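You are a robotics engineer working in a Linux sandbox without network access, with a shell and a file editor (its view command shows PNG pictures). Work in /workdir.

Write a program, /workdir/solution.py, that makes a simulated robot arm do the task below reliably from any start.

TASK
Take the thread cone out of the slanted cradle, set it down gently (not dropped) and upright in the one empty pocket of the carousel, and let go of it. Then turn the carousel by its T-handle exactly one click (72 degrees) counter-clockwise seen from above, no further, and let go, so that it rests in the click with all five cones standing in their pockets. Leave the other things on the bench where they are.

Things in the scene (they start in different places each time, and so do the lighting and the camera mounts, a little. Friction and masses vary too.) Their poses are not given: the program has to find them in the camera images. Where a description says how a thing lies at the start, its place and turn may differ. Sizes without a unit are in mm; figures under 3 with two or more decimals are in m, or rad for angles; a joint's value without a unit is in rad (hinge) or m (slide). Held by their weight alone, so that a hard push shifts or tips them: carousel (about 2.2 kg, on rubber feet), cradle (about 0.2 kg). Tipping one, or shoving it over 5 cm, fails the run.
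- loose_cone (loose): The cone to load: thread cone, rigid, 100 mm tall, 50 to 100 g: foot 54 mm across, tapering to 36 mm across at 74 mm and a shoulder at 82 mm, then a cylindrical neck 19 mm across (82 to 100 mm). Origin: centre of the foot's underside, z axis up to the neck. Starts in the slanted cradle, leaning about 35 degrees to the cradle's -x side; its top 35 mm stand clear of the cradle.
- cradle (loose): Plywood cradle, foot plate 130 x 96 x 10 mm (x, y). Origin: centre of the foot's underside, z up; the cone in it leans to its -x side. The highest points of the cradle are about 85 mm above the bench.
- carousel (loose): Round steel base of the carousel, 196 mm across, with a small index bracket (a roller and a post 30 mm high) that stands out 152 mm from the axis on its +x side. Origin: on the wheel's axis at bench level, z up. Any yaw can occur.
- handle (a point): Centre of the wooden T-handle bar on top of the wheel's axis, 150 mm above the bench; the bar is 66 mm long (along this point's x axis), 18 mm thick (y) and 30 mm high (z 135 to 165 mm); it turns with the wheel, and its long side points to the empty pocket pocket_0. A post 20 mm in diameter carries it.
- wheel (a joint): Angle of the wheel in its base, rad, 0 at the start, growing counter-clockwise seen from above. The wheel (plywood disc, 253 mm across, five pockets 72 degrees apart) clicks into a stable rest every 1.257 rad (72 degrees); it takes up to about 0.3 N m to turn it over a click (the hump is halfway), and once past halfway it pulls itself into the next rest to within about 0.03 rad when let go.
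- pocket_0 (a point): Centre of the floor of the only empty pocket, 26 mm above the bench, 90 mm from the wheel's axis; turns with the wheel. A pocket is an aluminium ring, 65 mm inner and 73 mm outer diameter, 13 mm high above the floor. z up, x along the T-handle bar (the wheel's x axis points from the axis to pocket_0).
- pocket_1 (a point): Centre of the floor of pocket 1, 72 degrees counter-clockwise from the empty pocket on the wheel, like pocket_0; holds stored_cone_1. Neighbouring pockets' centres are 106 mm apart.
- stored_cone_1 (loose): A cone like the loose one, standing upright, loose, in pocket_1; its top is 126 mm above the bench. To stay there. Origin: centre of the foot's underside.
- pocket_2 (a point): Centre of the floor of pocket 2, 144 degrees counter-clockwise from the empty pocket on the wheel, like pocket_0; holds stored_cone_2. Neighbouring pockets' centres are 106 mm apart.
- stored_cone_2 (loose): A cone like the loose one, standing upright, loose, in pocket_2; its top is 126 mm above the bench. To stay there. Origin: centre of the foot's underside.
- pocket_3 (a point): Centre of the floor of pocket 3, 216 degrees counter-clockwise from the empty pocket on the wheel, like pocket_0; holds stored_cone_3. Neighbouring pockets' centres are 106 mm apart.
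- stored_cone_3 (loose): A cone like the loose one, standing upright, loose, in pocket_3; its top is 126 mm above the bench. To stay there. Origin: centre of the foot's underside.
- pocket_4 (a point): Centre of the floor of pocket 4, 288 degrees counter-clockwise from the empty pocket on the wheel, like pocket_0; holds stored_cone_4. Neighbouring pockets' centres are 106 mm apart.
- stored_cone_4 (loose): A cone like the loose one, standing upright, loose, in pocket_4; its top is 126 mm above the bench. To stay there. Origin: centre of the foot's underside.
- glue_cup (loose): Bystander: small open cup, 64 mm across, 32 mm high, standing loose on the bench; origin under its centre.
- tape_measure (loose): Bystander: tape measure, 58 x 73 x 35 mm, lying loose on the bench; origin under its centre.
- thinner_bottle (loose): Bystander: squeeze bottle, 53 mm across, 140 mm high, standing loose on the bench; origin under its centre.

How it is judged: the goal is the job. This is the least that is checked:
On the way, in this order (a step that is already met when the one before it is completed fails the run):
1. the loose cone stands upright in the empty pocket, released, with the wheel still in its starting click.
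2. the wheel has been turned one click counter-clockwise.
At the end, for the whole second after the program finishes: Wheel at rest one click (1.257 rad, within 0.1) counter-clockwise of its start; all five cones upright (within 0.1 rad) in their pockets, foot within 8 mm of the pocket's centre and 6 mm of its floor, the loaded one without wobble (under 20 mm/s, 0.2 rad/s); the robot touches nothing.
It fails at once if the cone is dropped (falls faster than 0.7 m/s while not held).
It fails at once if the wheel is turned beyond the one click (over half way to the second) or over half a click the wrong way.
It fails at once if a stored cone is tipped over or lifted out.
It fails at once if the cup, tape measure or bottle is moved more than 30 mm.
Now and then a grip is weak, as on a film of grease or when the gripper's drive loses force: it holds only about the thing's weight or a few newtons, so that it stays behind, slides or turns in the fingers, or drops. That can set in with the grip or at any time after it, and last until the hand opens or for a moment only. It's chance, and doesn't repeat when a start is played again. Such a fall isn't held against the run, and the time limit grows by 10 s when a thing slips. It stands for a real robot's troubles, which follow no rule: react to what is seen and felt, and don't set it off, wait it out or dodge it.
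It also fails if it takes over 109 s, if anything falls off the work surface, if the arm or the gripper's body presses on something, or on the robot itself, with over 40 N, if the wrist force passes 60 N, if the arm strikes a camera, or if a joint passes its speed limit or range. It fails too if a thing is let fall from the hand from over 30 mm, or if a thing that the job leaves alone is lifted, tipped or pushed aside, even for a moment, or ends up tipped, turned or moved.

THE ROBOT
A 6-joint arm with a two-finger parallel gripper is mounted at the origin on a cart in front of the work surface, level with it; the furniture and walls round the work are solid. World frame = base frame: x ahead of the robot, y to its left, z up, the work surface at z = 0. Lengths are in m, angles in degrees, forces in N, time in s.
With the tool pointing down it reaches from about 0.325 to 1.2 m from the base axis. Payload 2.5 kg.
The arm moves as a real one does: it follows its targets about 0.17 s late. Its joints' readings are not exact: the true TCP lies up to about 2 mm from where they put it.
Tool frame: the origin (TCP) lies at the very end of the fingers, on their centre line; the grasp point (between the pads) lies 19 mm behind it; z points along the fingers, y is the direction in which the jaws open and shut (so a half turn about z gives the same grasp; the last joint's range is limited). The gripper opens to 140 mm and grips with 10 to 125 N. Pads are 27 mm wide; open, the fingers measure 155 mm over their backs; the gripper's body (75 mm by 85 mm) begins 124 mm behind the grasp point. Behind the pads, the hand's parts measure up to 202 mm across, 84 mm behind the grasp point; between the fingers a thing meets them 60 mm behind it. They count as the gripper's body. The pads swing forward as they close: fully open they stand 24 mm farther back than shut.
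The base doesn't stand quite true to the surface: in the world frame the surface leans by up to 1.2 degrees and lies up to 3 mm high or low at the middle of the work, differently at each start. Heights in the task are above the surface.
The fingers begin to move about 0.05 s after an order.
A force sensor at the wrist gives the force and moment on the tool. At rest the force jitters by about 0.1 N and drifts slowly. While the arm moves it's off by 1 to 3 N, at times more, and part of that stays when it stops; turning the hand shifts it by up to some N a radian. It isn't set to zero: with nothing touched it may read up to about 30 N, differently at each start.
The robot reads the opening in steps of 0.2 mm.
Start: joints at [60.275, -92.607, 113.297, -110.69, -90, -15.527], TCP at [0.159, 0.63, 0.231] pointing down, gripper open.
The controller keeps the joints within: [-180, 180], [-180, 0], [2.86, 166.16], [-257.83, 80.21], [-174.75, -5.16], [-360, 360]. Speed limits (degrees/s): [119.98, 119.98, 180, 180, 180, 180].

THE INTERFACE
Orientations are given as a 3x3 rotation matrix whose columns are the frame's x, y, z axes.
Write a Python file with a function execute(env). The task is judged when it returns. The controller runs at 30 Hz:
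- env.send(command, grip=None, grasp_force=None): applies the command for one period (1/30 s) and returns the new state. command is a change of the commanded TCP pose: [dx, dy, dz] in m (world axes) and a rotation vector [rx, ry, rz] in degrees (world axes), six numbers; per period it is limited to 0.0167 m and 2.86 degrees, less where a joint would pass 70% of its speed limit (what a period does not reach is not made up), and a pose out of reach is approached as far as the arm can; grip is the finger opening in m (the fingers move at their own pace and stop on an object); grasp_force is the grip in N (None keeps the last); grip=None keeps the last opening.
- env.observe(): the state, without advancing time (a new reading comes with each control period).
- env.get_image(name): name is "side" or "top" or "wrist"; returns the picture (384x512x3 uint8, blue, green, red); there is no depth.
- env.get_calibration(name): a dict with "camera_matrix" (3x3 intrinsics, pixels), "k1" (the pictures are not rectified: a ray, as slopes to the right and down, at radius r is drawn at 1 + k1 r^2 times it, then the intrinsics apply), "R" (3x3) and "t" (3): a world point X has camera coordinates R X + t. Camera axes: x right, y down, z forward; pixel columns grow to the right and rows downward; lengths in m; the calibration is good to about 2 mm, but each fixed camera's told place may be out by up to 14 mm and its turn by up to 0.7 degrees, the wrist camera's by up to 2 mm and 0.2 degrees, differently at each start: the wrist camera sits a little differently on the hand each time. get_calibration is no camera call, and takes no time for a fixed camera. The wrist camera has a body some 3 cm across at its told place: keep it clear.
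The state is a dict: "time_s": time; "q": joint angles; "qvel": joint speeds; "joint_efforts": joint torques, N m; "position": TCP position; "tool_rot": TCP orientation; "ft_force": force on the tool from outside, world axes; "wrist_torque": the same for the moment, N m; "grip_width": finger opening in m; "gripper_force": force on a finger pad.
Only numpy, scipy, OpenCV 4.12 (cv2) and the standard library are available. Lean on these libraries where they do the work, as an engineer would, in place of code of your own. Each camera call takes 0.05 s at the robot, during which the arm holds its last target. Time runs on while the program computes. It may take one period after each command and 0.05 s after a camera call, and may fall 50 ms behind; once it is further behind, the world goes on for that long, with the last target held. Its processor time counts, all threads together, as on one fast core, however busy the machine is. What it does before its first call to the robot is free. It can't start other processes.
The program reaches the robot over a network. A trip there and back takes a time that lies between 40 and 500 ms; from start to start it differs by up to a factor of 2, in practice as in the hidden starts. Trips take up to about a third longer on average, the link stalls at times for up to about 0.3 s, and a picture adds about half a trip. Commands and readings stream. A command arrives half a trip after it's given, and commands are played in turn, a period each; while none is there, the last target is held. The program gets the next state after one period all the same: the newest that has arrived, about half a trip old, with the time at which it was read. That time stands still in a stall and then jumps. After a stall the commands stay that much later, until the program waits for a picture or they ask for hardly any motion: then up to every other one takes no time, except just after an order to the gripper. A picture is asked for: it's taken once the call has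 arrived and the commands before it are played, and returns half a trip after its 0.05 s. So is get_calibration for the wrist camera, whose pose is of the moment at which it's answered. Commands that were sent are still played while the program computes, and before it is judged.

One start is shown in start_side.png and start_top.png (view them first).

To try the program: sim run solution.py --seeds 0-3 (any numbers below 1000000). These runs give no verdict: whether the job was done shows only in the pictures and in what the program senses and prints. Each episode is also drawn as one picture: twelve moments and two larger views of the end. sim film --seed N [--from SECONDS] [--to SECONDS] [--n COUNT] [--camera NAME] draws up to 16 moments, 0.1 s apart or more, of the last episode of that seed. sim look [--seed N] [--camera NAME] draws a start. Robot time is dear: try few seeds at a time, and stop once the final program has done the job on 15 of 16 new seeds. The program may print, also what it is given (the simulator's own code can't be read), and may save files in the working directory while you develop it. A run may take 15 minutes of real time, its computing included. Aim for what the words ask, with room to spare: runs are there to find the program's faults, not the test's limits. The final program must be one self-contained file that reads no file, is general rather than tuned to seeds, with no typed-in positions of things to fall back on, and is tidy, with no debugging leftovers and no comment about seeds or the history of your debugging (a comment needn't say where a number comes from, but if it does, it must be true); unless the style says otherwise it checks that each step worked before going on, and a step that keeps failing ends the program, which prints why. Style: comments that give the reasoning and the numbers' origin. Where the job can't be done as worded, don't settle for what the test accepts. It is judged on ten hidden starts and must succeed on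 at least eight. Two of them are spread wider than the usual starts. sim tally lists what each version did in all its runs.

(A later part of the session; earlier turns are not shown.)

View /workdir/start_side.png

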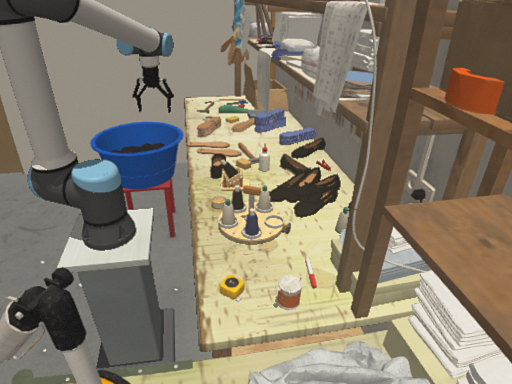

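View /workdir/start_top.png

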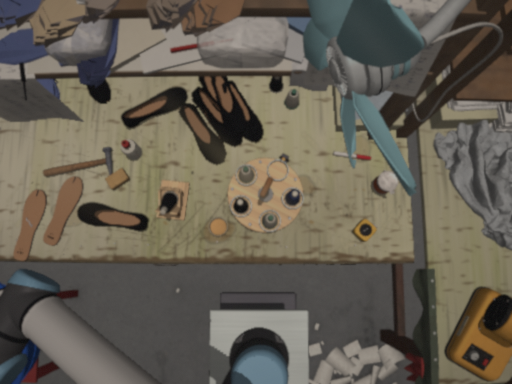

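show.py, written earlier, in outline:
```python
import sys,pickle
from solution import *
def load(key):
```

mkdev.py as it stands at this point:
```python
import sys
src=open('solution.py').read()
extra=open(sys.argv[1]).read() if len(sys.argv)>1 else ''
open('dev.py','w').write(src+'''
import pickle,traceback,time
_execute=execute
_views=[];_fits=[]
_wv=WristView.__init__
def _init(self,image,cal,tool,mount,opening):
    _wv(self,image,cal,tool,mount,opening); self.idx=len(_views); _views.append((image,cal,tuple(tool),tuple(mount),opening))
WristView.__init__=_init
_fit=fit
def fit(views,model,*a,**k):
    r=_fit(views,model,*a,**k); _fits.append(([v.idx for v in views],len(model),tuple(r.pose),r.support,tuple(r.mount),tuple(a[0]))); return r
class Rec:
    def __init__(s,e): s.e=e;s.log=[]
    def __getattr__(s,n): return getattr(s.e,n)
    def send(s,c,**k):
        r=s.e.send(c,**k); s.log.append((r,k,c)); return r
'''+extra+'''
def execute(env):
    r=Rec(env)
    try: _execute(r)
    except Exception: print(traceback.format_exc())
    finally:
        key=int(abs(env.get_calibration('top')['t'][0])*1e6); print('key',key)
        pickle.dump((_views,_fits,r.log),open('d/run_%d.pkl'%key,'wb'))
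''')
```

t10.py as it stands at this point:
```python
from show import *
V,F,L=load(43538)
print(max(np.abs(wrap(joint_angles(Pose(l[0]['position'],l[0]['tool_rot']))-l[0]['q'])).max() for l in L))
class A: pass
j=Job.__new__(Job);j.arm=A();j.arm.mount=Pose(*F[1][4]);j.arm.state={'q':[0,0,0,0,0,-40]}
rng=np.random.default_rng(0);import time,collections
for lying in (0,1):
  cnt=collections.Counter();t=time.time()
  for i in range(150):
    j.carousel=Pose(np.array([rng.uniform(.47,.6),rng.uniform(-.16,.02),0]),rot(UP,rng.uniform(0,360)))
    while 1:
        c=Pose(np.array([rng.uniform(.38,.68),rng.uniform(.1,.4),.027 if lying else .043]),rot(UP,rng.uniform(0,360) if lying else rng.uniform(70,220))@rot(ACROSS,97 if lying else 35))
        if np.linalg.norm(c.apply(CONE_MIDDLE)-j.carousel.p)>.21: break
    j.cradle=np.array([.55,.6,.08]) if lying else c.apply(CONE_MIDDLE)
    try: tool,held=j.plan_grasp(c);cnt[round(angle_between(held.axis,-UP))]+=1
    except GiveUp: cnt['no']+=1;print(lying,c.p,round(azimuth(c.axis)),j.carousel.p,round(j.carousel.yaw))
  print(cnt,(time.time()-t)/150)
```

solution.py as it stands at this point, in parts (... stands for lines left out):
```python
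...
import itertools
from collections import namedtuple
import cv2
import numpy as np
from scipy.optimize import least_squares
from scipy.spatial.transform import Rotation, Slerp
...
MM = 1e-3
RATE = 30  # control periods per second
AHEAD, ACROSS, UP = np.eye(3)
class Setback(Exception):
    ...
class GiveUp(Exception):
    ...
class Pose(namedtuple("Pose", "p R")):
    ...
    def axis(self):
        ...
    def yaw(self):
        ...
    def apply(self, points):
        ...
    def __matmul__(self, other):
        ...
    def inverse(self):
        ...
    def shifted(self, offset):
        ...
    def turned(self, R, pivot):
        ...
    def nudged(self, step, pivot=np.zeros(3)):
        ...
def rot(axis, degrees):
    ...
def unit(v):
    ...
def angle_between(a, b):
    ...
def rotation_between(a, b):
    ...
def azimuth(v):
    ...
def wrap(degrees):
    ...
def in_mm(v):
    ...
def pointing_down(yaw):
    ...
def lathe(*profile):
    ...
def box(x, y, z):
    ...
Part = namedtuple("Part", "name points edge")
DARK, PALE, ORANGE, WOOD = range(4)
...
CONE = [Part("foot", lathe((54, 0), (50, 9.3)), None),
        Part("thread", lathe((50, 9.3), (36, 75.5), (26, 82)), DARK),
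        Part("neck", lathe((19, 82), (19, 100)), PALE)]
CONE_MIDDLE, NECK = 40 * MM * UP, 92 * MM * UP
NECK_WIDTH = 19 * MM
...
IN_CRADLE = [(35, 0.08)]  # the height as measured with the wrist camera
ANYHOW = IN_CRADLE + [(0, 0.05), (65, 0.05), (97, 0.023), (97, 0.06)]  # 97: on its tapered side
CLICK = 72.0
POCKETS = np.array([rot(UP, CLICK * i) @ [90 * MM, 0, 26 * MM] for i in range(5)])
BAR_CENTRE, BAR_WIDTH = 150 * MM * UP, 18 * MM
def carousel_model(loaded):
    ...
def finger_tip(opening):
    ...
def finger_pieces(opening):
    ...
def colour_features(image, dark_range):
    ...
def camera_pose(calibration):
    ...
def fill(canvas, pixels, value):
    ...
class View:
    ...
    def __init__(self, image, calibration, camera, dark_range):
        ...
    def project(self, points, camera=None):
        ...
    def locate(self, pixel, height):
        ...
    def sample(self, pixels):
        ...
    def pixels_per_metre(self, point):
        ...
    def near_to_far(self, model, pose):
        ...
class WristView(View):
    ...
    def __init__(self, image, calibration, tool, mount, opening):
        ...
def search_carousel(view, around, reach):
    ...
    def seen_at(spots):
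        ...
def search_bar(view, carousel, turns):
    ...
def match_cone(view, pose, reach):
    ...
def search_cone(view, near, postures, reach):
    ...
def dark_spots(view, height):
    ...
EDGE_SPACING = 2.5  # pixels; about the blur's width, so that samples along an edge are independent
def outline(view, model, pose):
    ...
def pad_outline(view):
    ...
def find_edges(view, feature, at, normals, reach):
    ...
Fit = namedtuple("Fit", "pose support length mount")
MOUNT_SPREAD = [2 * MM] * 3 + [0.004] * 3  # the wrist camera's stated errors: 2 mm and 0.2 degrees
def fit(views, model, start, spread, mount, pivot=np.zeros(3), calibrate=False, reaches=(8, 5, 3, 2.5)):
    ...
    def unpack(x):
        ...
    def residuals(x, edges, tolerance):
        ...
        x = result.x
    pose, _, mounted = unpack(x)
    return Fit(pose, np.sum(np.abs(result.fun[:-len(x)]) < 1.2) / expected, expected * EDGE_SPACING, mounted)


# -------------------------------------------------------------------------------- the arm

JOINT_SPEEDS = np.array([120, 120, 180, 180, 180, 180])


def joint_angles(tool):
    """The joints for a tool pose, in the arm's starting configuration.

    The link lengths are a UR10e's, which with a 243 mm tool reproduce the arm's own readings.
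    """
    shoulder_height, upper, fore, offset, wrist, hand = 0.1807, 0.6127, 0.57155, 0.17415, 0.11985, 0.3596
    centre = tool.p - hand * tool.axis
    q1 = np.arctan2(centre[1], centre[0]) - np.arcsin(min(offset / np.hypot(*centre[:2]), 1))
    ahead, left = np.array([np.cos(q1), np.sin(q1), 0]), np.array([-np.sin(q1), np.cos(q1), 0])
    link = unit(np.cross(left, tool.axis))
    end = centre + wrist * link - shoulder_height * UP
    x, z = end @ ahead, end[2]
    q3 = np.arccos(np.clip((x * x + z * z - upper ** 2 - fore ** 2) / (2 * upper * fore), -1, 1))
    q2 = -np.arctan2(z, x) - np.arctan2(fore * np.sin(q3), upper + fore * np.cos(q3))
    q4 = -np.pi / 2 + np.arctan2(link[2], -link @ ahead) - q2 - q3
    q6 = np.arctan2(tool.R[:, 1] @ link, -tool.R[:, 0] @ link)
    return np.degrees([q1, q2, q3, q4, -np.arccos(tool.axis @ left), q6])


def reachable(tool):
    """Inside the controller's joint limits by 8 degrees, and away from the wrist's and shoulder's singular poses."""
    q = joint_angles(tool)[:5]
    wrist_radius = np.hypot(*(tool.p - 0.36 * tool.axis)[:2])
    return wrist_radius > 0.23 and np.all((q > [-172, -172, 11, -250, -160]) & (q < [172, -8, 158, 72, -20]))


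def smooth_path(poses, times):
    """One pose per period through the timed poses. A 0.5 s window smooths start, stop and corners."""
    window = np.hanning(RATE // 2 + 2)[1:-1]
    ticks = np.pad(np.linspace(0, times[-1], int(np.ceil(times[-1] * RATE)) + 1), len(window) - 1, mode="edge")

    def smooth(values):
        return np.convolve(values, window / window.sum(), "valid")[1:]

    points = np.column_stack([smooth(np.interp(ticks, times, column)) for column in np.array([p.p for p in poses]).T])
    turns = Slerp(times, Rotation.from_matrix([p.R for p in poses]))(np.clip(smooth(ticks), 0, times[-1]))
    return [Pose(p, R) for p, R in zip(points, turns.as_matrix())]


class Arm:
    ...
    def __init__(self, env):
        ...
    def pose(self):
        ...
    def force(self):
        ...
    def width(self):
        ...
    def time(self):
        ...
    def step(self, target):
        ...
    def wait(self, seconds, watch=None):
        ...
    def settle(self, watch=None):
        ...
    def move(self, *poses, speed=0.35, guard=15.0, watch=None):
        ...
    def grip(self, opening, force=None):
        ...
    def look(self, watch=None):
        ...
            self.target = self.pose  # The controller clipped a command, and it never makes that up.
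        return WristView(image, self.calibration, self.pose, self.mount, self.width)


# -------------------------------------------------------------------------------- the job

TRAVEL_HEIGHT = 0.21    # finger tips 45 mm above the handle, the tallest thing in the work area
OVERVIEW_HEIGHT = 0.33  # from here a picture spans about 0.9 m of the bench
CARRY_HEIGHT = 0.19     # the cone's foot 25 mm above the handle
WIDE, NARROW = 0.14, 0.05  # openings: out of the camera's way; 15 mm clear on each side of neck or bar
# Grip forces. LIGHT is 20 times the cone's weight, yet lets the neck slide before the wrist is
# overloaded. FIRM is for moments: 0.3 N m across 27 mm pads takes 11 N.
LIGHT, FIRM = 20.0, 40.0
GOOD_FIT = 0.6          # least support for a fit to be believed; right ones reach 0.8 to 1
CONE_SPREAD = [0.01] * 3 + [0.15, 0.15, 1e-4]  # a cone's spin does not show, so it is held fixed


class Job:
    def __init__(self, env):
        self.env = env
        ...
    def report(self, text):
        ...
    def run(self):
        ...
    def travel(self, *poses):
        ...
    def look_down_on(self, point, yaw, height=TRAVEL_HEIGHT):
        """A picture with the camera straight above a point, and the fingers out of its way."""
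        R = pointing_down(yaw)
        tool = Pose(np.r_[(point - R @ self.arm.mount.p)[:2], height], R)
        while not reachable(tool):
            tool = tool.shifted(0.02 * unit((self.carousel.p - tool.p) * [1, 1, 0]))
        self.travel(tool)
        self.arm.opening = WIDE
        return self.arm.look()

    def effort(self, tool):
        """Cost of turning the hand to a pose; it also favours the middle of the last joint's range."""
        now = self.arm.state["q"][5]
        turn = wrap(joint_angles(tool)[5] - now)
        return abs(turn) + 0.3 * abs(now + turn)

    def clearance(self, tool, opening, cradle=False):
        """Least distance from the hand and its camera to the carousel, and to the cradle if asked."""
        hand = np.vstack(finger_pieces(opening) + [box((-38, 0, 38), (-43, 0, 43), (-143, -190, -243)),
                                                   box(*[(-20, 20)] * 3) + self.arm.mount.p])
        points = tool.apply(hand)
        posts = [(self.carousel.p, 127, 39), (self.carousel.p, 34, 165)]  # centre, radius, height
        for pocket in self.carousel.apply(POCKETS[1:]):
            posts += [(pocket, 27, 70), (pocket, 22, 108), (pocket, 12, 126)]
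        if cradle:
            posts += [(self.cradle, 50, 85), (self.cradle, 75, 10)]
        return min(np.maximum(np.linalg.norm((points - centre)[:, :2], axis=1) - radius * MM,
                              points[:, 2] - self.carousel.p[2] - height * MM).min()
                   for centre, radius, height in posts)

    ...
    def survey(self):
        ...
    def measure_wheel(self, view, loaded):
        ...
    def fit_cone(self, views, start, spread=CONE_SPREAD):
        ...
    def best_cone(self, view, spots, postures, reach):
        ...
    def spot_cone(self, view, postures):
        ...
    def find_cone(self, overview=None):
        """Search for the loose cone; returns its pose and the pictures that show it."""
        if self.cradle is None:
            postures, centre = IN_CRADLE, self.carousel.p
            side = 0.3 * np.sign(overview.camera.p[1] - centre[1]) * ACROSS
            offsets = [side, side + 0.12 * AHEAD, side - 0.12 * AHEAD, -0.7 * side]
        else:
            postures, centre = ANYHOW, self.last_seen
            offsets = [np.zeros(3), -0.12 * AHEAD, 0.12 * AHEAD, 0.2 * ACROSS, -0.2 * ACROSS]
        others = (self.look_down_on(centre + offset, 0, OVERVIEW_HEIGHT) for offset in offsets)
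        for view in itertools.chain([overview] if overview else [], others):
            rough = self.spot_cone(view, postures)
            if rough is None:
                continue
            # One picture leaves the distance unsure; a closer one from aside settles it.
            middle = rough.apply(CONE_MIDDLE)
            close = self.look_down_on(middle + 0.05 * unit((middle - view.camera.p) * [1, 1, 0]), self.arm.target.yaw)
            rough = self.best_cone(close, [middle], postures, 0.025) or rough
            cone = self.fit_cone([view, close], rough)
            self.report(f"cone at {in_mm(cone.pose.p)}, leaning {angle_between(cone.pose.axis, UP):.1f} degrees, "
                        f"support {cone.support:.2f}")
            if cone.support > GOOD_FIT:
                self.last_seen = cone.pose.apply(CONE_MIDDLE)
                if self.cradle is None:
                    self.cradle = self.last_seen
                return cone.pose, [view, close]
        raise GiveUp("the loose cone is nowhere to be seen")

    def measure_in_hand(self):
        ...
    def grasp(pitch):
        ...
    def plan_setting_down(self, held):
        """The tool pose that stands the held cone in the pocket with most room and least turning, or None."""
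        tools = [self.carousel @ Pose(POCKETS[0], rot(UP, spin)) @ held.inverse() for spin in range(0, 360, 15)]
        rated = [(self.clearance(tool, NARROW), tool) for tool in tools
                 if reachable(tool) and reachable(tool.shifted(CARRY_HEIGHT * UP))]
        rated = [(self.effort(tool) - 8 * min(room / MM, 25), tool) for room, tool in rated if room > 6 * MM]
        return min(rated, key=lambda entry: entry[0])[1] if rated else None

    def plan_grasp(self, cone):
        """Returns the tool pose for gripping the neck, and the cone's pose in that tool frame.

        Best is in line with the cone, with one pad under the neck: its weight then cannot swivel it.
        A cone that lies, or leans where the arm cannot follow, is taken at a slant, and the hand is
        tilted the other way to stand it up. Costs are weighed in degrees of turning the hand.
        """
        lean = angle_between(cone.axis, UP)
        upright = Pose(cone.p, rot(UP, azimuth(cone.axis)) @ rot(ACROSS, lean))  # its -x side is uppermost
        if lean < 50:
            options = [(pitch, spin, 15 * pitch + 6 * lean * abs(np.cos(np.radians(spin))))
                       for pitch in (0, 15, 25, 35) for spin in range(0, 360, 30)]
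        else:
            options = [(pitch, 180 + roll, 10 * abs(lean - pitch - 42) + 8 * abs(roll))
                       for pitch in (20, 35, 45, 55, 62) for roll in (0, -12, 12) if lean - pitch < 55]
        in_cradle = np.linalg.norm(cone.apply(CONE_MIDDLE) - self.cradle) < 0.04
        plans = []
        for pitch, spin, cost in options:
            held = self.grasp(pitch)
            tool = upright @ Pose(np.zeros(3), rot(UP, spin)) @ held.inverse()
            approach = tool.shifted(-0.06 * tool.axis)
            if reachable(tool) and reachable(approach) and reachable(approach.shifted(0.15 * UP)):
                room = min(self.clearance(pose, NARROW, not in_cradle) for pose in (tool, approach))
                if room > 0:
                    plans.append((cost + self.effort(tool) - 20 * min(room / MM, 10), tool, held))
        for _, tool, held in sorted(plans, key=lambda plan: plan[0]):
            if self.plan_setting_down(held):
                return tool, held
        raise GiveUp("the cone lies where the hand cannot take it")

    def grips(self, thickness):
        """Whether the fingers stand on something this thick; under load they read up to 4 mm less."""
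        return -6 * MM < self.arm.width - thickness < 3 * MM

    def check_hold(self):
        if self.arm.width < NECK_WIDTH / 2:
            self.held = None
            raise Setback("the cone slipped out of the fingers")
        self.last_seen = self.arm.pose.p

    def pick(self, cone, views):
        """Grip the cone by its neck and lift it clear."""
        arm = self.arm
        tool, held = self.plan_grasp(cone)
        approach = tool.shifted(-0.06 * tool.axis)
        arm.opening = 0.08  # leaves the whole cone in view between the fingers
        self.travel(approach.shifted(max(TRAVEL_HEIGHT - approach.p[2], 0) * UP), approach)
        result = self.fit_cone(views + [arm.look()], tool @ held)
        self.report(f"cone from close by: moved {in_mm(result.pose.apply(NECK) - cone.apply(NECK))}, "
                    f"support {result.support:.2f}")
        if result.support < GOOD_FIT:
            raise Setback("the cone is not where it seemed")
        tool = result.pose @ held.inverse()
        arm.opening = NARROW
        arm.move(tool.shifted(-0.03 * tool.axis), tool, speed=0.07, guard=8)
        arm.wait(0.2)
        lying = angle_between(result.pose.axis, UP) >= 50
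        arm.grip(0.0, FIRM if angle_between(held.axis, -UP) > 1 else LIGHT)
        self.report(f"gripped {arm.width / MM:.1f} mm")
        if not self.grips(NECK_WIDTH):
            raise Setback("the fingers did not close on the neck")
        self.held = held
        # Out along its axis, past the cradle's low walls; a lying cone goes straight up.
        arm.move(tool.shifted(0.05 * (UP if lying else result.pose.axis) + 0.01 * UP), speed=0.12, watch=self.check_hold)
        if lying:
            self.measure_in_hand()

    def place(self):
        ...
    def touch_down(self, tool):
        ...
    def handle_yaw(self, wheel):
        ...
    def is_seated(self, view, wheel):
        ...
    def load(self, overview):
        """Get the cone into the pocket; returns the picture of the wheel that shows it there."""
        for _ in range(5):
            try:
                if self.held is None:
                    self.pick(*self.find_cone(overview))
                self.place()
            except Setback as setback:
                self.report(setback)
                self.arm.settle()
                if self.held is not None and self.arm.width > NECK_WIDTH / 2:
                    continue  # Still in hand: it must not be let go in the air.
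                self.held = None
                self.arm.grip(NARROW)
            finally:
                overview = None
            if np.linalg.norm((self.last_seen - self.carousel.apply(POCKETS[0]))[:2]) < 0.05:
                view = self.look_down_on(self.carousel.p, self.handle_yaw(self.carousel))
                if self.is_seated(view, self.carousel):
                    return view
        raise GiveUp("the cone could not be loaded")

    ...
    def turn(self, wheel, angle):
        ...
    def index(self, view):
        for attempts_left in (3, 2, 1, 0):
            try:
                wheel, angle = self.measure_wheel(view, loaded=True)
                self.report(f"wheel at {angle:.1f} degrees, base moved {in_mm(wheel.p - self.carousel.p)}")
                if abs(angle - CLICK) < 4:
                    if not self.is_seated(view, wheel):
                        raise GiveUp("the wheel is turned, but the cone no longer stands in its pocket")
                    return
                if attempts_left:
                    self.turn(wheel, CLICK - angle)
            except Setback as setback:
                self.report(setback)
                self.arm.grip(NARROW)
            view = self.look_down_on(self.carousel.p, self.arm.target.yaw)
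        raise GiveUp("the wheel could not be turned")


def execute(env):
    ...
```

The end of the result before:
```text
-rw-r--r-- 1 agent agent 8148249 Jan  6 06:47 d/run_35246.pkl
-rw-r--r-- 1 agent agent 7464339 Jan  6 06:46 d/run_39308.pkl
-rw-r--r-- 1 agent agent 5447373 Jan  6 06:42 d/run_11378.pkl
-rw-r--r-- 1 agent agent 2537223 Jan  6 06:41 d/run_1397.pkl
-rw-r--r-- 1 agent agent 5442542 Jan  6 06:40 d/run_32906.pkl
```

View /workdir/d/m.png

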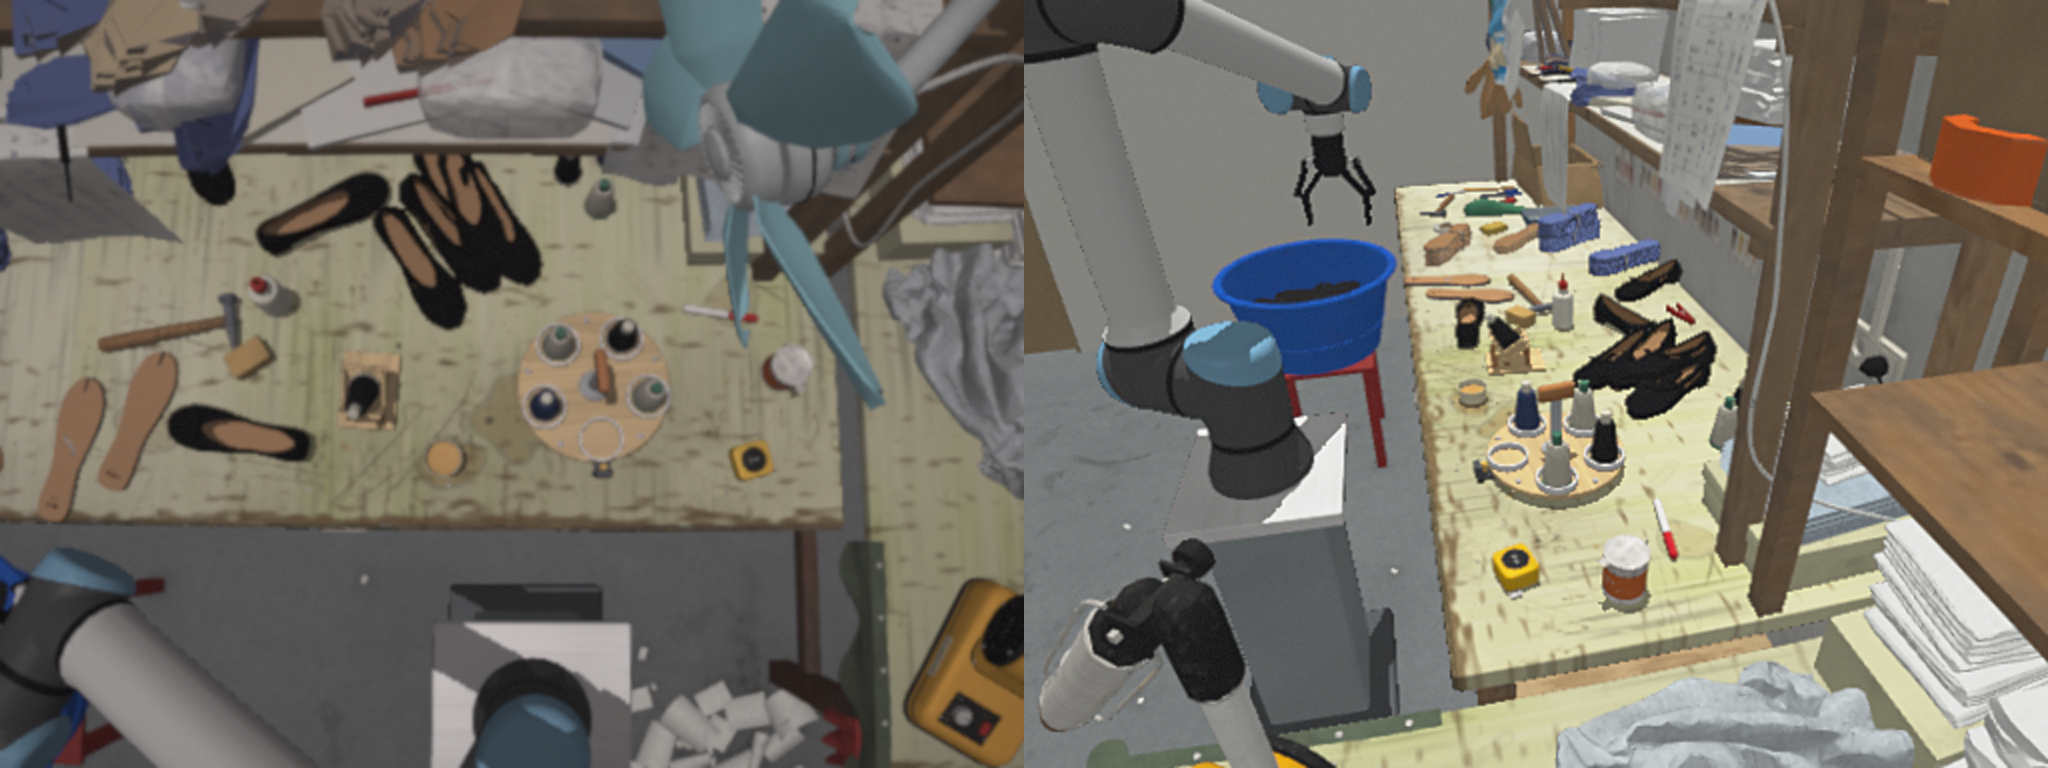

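```bash
cd /workdir; cat > t11.py <<'E'
from show import *
import glob
o=pickle.load(open('d/ex_34069.pkl','rb'))[0]
top,side=[View(x[1],x[2],camera_pose(x[2]),.7) for x in o[:2]]
for z in np.arange(.3,.75,.05):
    print(round(z,2),'top edge',top.locate((150,75),z),top.locate((300,75),z),'side',side.locate((314,78),z),side.locate((280,54),z))
print('post',top.locate((381,138),0),side.locate((354,283),0))
for z in (.7,.8,.9,1.): print('fan',top.locate((373,171),z),top.locate((440,200),z),top.locate((325,60),z),side.project(top.locate((373,171),z)),side.project(top.locate((325,60),z)))
for f in glob.glob('d/run_*.pkl'):
    L=pickle.load(open(f,'rb'))[2];W=np.array([l[0]['position']-.3596*l[0]['tool_rot'][:,2] for l in L]);print(f,W[W[:,0].argmax()],W[W[:,1].argmin()],W[W[:,2].argmax()])
V,F,L=load(1397);c=Pose(*F[-1][2])
class A: pass
j=Job.__new__(Job);j.arm=A();j.arm.mount=Pose(*F[1][4]);j.arm.state={'q':[0,0,0,0,0,-40]};j.carousel=Pose(*F[1][2]);j.cradle=c.apply(CONE_MIDDLE)
t,h=j.plan_grasp(c);j.arm.state['q']=joint_angles(t);t=j.plan_setting_down(h);print(t.p-.36*t.axis+.164*UP,t.axis)
E
python3 t11.py;  sim film --seed 20 --from 22.2 --to 22.7 --n 2 --camera side
```

```text
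0.3 top edge [0.836 0.331 0.3  ] [ 0.831 -0.094  0.3  ] side [1.064 0.9   0.3  ] [1.106 1.823 0.3  ]
0.35 top edge [0.813 0.317 0.35 ] [ 0.808 -0.089  0.35 ] side [0.984 0.688 0.35 ] [1.021 1.514 0.35 ]
0.4 top edge [0.789 0.303 0.4  ] [ 0.785 -0.084  0.4  ] side [0.903 0.476 0.4  ] [0.936 1.204 0.4  ]
0.45 top edge [0.766 0.289 0.45 ] [ 0.761 -0.079  0.45 ] side [0.823 0.265 0.45 ] [0.851 0.895 0.45 ]
0.5 top edge [0.742 0.275 0.5  ] [ 0.738 -0.074  0.5  ] side [0.742 0.053 0.5  ] [0.766 0.585 0.5  ]
0.55 top edge [0.719 0.261 0.55 ] [ 0.715 -0.069  0.55 ] side [ 0.661 -0.159  0.55 ] [0.681 0.276 0.55 ]
0.6 top edge [0.695 0.247 0.6  ] [ 0.692 -0.064  0.6  ] side [ 0.581 -0.371  0.6  ] [ 0.596 -0.034  0.6  ]
0.65 top edge [0.672 0.233 0.65 ] [ 0.669 -0.058  0.65 ] side [ 0.5   -0.583  0.65 ] [ 0.511 -0.343  0.65 ]
0.7 top edge [0.649 0.219 0.7  ] [ 0.645 -0.053  0.7  ] side [ 0.42  -0.795  0.7  ] [ 0.426 -0.653  0.7  ]
post [ 0.736 -0.402  0.   ] [ 0.727 -0.422  0.   ]
fan [ 0.468 -0.176  0.7  ] [ 0.416 -0.291  0.7  ] [ 0.675 -0.1    0.7  ] [245.273  24.223] [313.603  19.146]
fan [ 0.446 -0.148  0.8  ] [ 0.402 -0.247  0.8  ] [ 0.624 -0.083  0.8  ] [232.977 -19.571] [295.09  -20.194]
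fan [ 0.425 -0.121  0.9  ] [ 0.388 -0.204  0.9  ] [ 0.574 -0.066  0.9  ] [220.233 -64.358] [275.037 -61.64 ]
fan [ 0.403 -0.094  1.   ] [ 0.373 -0.16   1.   ] [ 0.523 -0.049  1.   ] [ 207.231 -109.28 ] [ 253.516 -104.603]
d/run_11378.pkl [ 0.586 -0.199  0.525] [ 0.483 -0.203  0.57 ] [0.441 0.002 0.69 ]
d/run_20300.pkl [ 0.584 -0.064  0.545] [ 0.488 -0.183  0.57 ] [0.445 0.023 0.69 ]
d/run_16943.pkl [ 0.517 -0.125  0.568] [ 0.476 -0.145  0.57 ] [0.433 0.06  0.69 ]
d/run_34069.pkl [ 0.536 -0.108  0.522] [ 0.52  -0.172  0.57 ] [0.478 0.033 0.69 ]
d/run_32906.pkl [ 0.57  -0.126  0.569] [ 0.514 -0.136  0.57 ] [0.471 0.069 0.69 ]
d/run_5424.pkl [ 0.604 -0.163  0.526] [ 0.604 -0.163  0.513] [0.465 0.046 0.69 ]
d/run_35246.pkl [ 0.54  -0.026  0.542] [ 0.282 -0.237  0.451] [0.455 0.135 0.69 ]
d/run_1397.pkl [ 0.494 -0.155  0.57 ] [ 0.494 -0.155  0.57 ] [0.451 0.05  0.69 ]
d/run_43538.pkl [0.602 0.292 0.57 ] [ 0.523 -0.138  0.57 ] [0.481 0.067 0.69 ]
d/run_39308.pkl [ 0.534 -0.132  0.565] [ 0.511 -0.166  0.57 ] [0.468 0.04  0.69 ]
[ 0.674 -0.009  0.629] [-0.191 -0.168 -0.967]
picture: /workdir/pics/part_0_20.png
```

```bash
cd /workdir; python3 - <<'E'
s=open('solution.py').read()
def rep(a,b):
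    global s
    assert s.count(a)==1,(s.count(a),a); s=s.replace(a,b)
def block(start,end,new):
    global s
    i=s.index(start);j=s.index(end,i); s=s[:i]+new+s[j:]
rep("JOINT_SPEEDS = np.array([120, 120, 180, 180, 180, 180])\n","""JOINT_SPEEDS = np.array([120, 120, 180, 180, 180, 180])
HAND_LENGTH = 0.3596  # from the wrist's centre to the TCP
# The fixed shelf over the back of the bench is at the wrist's height. Triangulated from the two fixed
# cameras its front edge is at x = 0.74; the wrist's housing takes about 65 mm, and 20 mm are left free.
WRIST_MAX_X = 0.655
WRIST_MIN_RADIUS = 0.23  # the shoulder is singular with the wrist 0.174 from the base axis
""")
rep("wrist, hand = 0.1807, 0.6127, 0.57155, 0.17415, 0.11985, 0.3596","wrist = 0.1807, 0.6127, 0.57155, 0.17415, 0.11985")
rep("tool.p - hand * tool.axis","tool.p - HAND_LENGTH * tool.axis")
block("def reachable","def smooth_path",'''def kept_clear(tool):
    """The pose, shifted if need be to keep the wrist off the shelf and away from the base axis."""
    centre = (tool.p - HAND_LENGTH * tool.axis) * [1, 1, 0]
    outwards = max(WRIST_MIN_RADIUS - np.linalg.norm(centre), 0) * unit(centre)
    return tool.shifted(outwards - max(centre[0] - WRIST_MAX_X, 0) * AHEAD)


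def reachable(tool, spare=0.0):
    """Clear, with `spare` left before the shelf; 8 degrees inside the joint limits, 20 from a singular wrist."""
    q = joint_angles(tool)[:5]
    clear = all(np.allclose(kept_clear(pose).p, pose.p) for pose in (tool, tool.shifted(spare * AHEAD)))
    return clear and np.all((q > [-172, -172, 11, -250, -160]) & (q < [172, -8, 158, 72, -20]))


''')
rep("return [Pose(p, R) for p, R in zip(points, turns.as_matrix())]","return [kept_clear(Pose(p, R)) for p, R in zip(points, turns.as_matrix())]")
rep("""        tool = Pose(np.r_[(point - R @ self.arm.mount.p)[:2], height], R)
        while not reachable(tool):
            tool = tool.shifted(0.02 * unit((self.carousel.p - tool.p) * [1, 1, 0]))
        self.travel(tool)
""","""        self.travel(kept_clear(Pose(np.r_[(point - R @ self.arm.mount.p)[:2], height], R)))
""")
block("    def clearance","        posts = ",'''    def hand_points(self, opening):
        """The corners of the fingers, the gripper's body and the camera, in the tool frame."""
        body = box((-38, 0, 38), (-43, 0, 43), (-143, -190, -243))
        return np.vstack([*finger_pieces(opening), body, box(*[(-20, 20)] * 3) + self.arm.mount.p])

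    def clearance(self, points, cradle=False):
        """Least distance from the points to the carousel, and to the cradle if asked, taken as upright cylinders."""
''')
block("        tools = [self.carousel @ Pose(POCKETS[0]","        rated = [(self.effort",'''        tools = [self.carousel @ Pose(POCKETS[0], rot(UP, spin)) @ held.inverse() for spin in range(0, 360, 15)]
        hand = self.hand_points(NARROW)
        spare = 0.0 if angle_between(held.axis, -UP) < 10 else 0.03  # a slanted cone may yet swing a little
        rated = [(self.clearance(tool.apply(hand)), tool) for tool in tools
                 if reachable(tool, spare) and reachable(tool.shifted(-0.04 * tool.axis + CARRY_HEIGHT * UP))]
''')
rep('''and the cone's pose in that tool frame.
''','''and the cone's pose in that tool frame; or None.
''')
rep("10 * abs(lean - pitch - 42) + 8 * abs(roll)","10 * max(1.3 * (lean - pitch), pitch) + 8 * abs(roll)")
rep("        if lean < 50:","        if lean < LYING:");rep("angle_between(result.pose.axis, UP) >= 50","angle_between(result.pose.axis, UP) >= LYING")
rep("GOOD_FIT = 0.6 ","LYING = 50.0            # a cone that leans more than this is treated as lying\nGOOD_FIT = 0.6 ")
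rep("        plans = []\n","        hand, plans = self.hand_points(NARROW), []\n")
rep("""            if reachable(tool) and reachable(approach) and reachable(approach.shifted(0.15 * UP)):
                room = min(self.clearance(pose, NARROW, not in_cradle) for pose in (tool, approach))""","""            if all(reachable(pose, spare=0.01) for pose in (tool, approach, approach.shifted(0.15 * UP))):
                room = min(self.clearance(pose.apply(hand), not in_cradle) for pose in (tool, approach))""")
rep('''        raise GiveUp("the cone lies where the hand cannot take it")
''','''        return None

    def swivel(self, cone):
        """Turn a lying cone about the vertical, by as little as lets the hand get at its neck."""
        arm, middle = self.arm, cone.apply(CONE_MIDDLE)

        def spun(pose, angle):
            return Pose(middle + rot(UP, angle) @ (pose.p - middle), rot(UP, angle) @ pose.R)

        # The tips go 10 mm below the axis, which is 23 mm above the bench there.
        tool = min((Pose(middle - 0.01 * UP, pointing_down(azimuth(cone.axis) + flip)) for flip in (0, 180)), key=self.effort)
        swept = np.vstack([tool.apply(self.hand_points(0.07)), cone.apply(lathe((54, 0), (19, 100))) + 0.015 * UP])
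        # Tried with 15 degrees to spare, as the cone may roll a little when let go.
        angle = next((angle for size in range(30, 181, 15) for angle in (size, -size)
                      if all(self.clearance(spun(Pose(np.zeros(3), np.eye(3)), share * angle).apply(swept), True) > -0.01
                             for share in (0, 0.33, 0.67, 1))
                      and all(self.plan_grasp(spun(cone, angle + spare)) for spare in (-15, 0, 15))), None)
        if angle is None or angle_between(cone.axis, UP) < 80 or not reachable(tool):
            raise GiveUp("the cone lies where the hand cannot take it")
        arm.opening = 0.07
        self.travel(tool.shifted((TRAVEL_HEIGHT - tool.p[2]) * UP), tool.shifted(0.06 * UP))
        arm.move(tool, speed=0.06, guard=8)
        arm.grip(0.0, LIGHT)
        lifted = tool.shifted(0.015 * UP)
        arm.move(lifted, spun(lifted, angle / 2), spun(lifted, angle), spun(tool, angle).shifted(2 * MM * UP),
                 speed=0.04, guard=8)
        arm.grip(0.07)
        self.report(f"turned the lying cone by {angle} degrees")
''')
rep("return -6 * MM < self.arm.width","return -8 * MM < self.arm.width");rep("read up to 4 mm less","read up to 5 mm less")
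rep('''    def pick(self, cone, views):
        """Grip the cone by its neck and lift it clear."""
        arm = self.arm
        tool, held = self.plan_grasp(cone)
''','''    def pick(self, overview):
        """Find the cone, grip it by its neck and lift it clear."""
        arm = self.arm
        cone, views = self.find_cone(overview)
        plan = self.plan_grasp(cone)
        if plan is None:
            self.swivel(cone)
            raise Setback("the cone has to be measured again")
        tool, held = plan
''')
rep("self.pick(*self.find_cone(overview))","self.pick(overview)")
rep("""                self.arm.grip(NARROW)
            finally:""","""                self.arm.grip(max(NARROW, self.arm.opening, self.arm.width + 0.02 * (self.arm.opening == 0)))
            finally:""")
rep("middle + 0.05 * unit(","middle + 0.08 * unit(")
rep("OVERVIEW_HEIGHT = 0.33 ","OVERVIEW_HEIGHT = 0.32 ")
rep("self.arm.grip(max(NARROW, self.arm.opening, self.arm.width + 0.02 * (self.arm.opening == 0)))","self.let_go()")
rep("""                self.report(setback)
                self.arm.grip(NARROW)""","""                self.report(setback)
                self.let_go()""")
rep("    def effort(",'''    def let_go(self):
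        """If the fingers are shut, open them clear of whatever may be between them."""
        if self.arm.opening == 0:
            self.arm.grip(max(NARROW, self.arm.width + 0.025))

    def effort(''')
open('solution.py','w').write(s)
s=open('mkdev.py').read()
s=s.replace("    r=Rec(env)\n","    r=Rec(env);key=r.key=int(abs(env.get_calibration('top')['t'][0])*1e6); print('key',key)\n").replace("        key=int(abs(env.get_calibration('top')['t'][0])*1e6); print('key',key)\n","")
open('mkdev.py','w').write(s)
s=open('t10.py').read()
s=s.replace("""    try: tool,held=j.plan_grasp(c);cnt[round(angle_between(held.axis,-UP))]+=1
    except GiveUp: cnt['no']+=1;print(lying,c.p,round(azimuth(c.axis)),j.carousel.p,round(j.carousel.yaw))""","""    r=j.plan_grasp(c)
    if r: cnt[round(angle_between(r[1].axis,-UP))]+=1
    else:
        try: j.swivel(c)
        except AttributeError: cnt['swivel']+=1
        except GiveUp: cnt['no']+=1;print(lying,c.p,round(azimuth(c.axis)),j.carousel.p,round(j.carousel.yaw))""").replace("rng.uniform(.47,.6)","rng.uniform(.48,.58)")
open('t10.py','w').write(s)
E
python3 t10.py
```

```text
0.06628943227528339
Counter({0: 130, 15: 18, 25: 2}) 0.13872709274291992
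1 [0.619 0.232 0.027] 15 [ 0.506 -0.105  0.   ] -158
1 [0.641 0.205 0.027] -24 [ 0.557 -0.156  0.   ] 85
1 [0.637 0.237 0.027] 45 [ 0.573 -0.016  0.   ] 143
1 [0.62  0.173 0.027] 22 [ 0.537 -0.143  0.   ] 51
1 [0.629 0.219 0.027] -48 [ 0.54  -0.134  0.   ] 19
1 [0.67  0.203 0.027] -63 [ 0.571 -0.033  0.   ] 74
1 [0.672 0.124 0.027] 51 [ 0.537 -0.155  0.   ] 86
1 [0.677 0.174 0.027] 15 [ 0.504 -0.159  0.   ] 12
1 [0.67  0.111 0.027] -67 [ 0.484 -0.026  0.   ] -76
1 [0.658 0.354 0.027] -11 [ 0.491 -0.073  0.   ] -101
1 [0.651 0.368 0.027] -46 [ 0.571 -0.085  0.   ] -82
1 [0.654 0.28  0.027] 35 [ 0.524 -0.15   0.   ] 115
1 [0.675 0.389 0.027] 1 [ 0.521 -0.143  0.   ] 69
1 [0.675 0.114 0.027] -58 [ 0.569 -0.132  0.   ] 107
1 [0.652 0.102 0.027] -7 [ 0.545 -0.099  0.   ] 90
1 [0.649 0.126 0.027] -11 [ 0.565 -0.083  0.   ] 123
Counter({'swivel': 63, 55: 56, 'no': 16, 62: 15}) 0.1133673079808553
```

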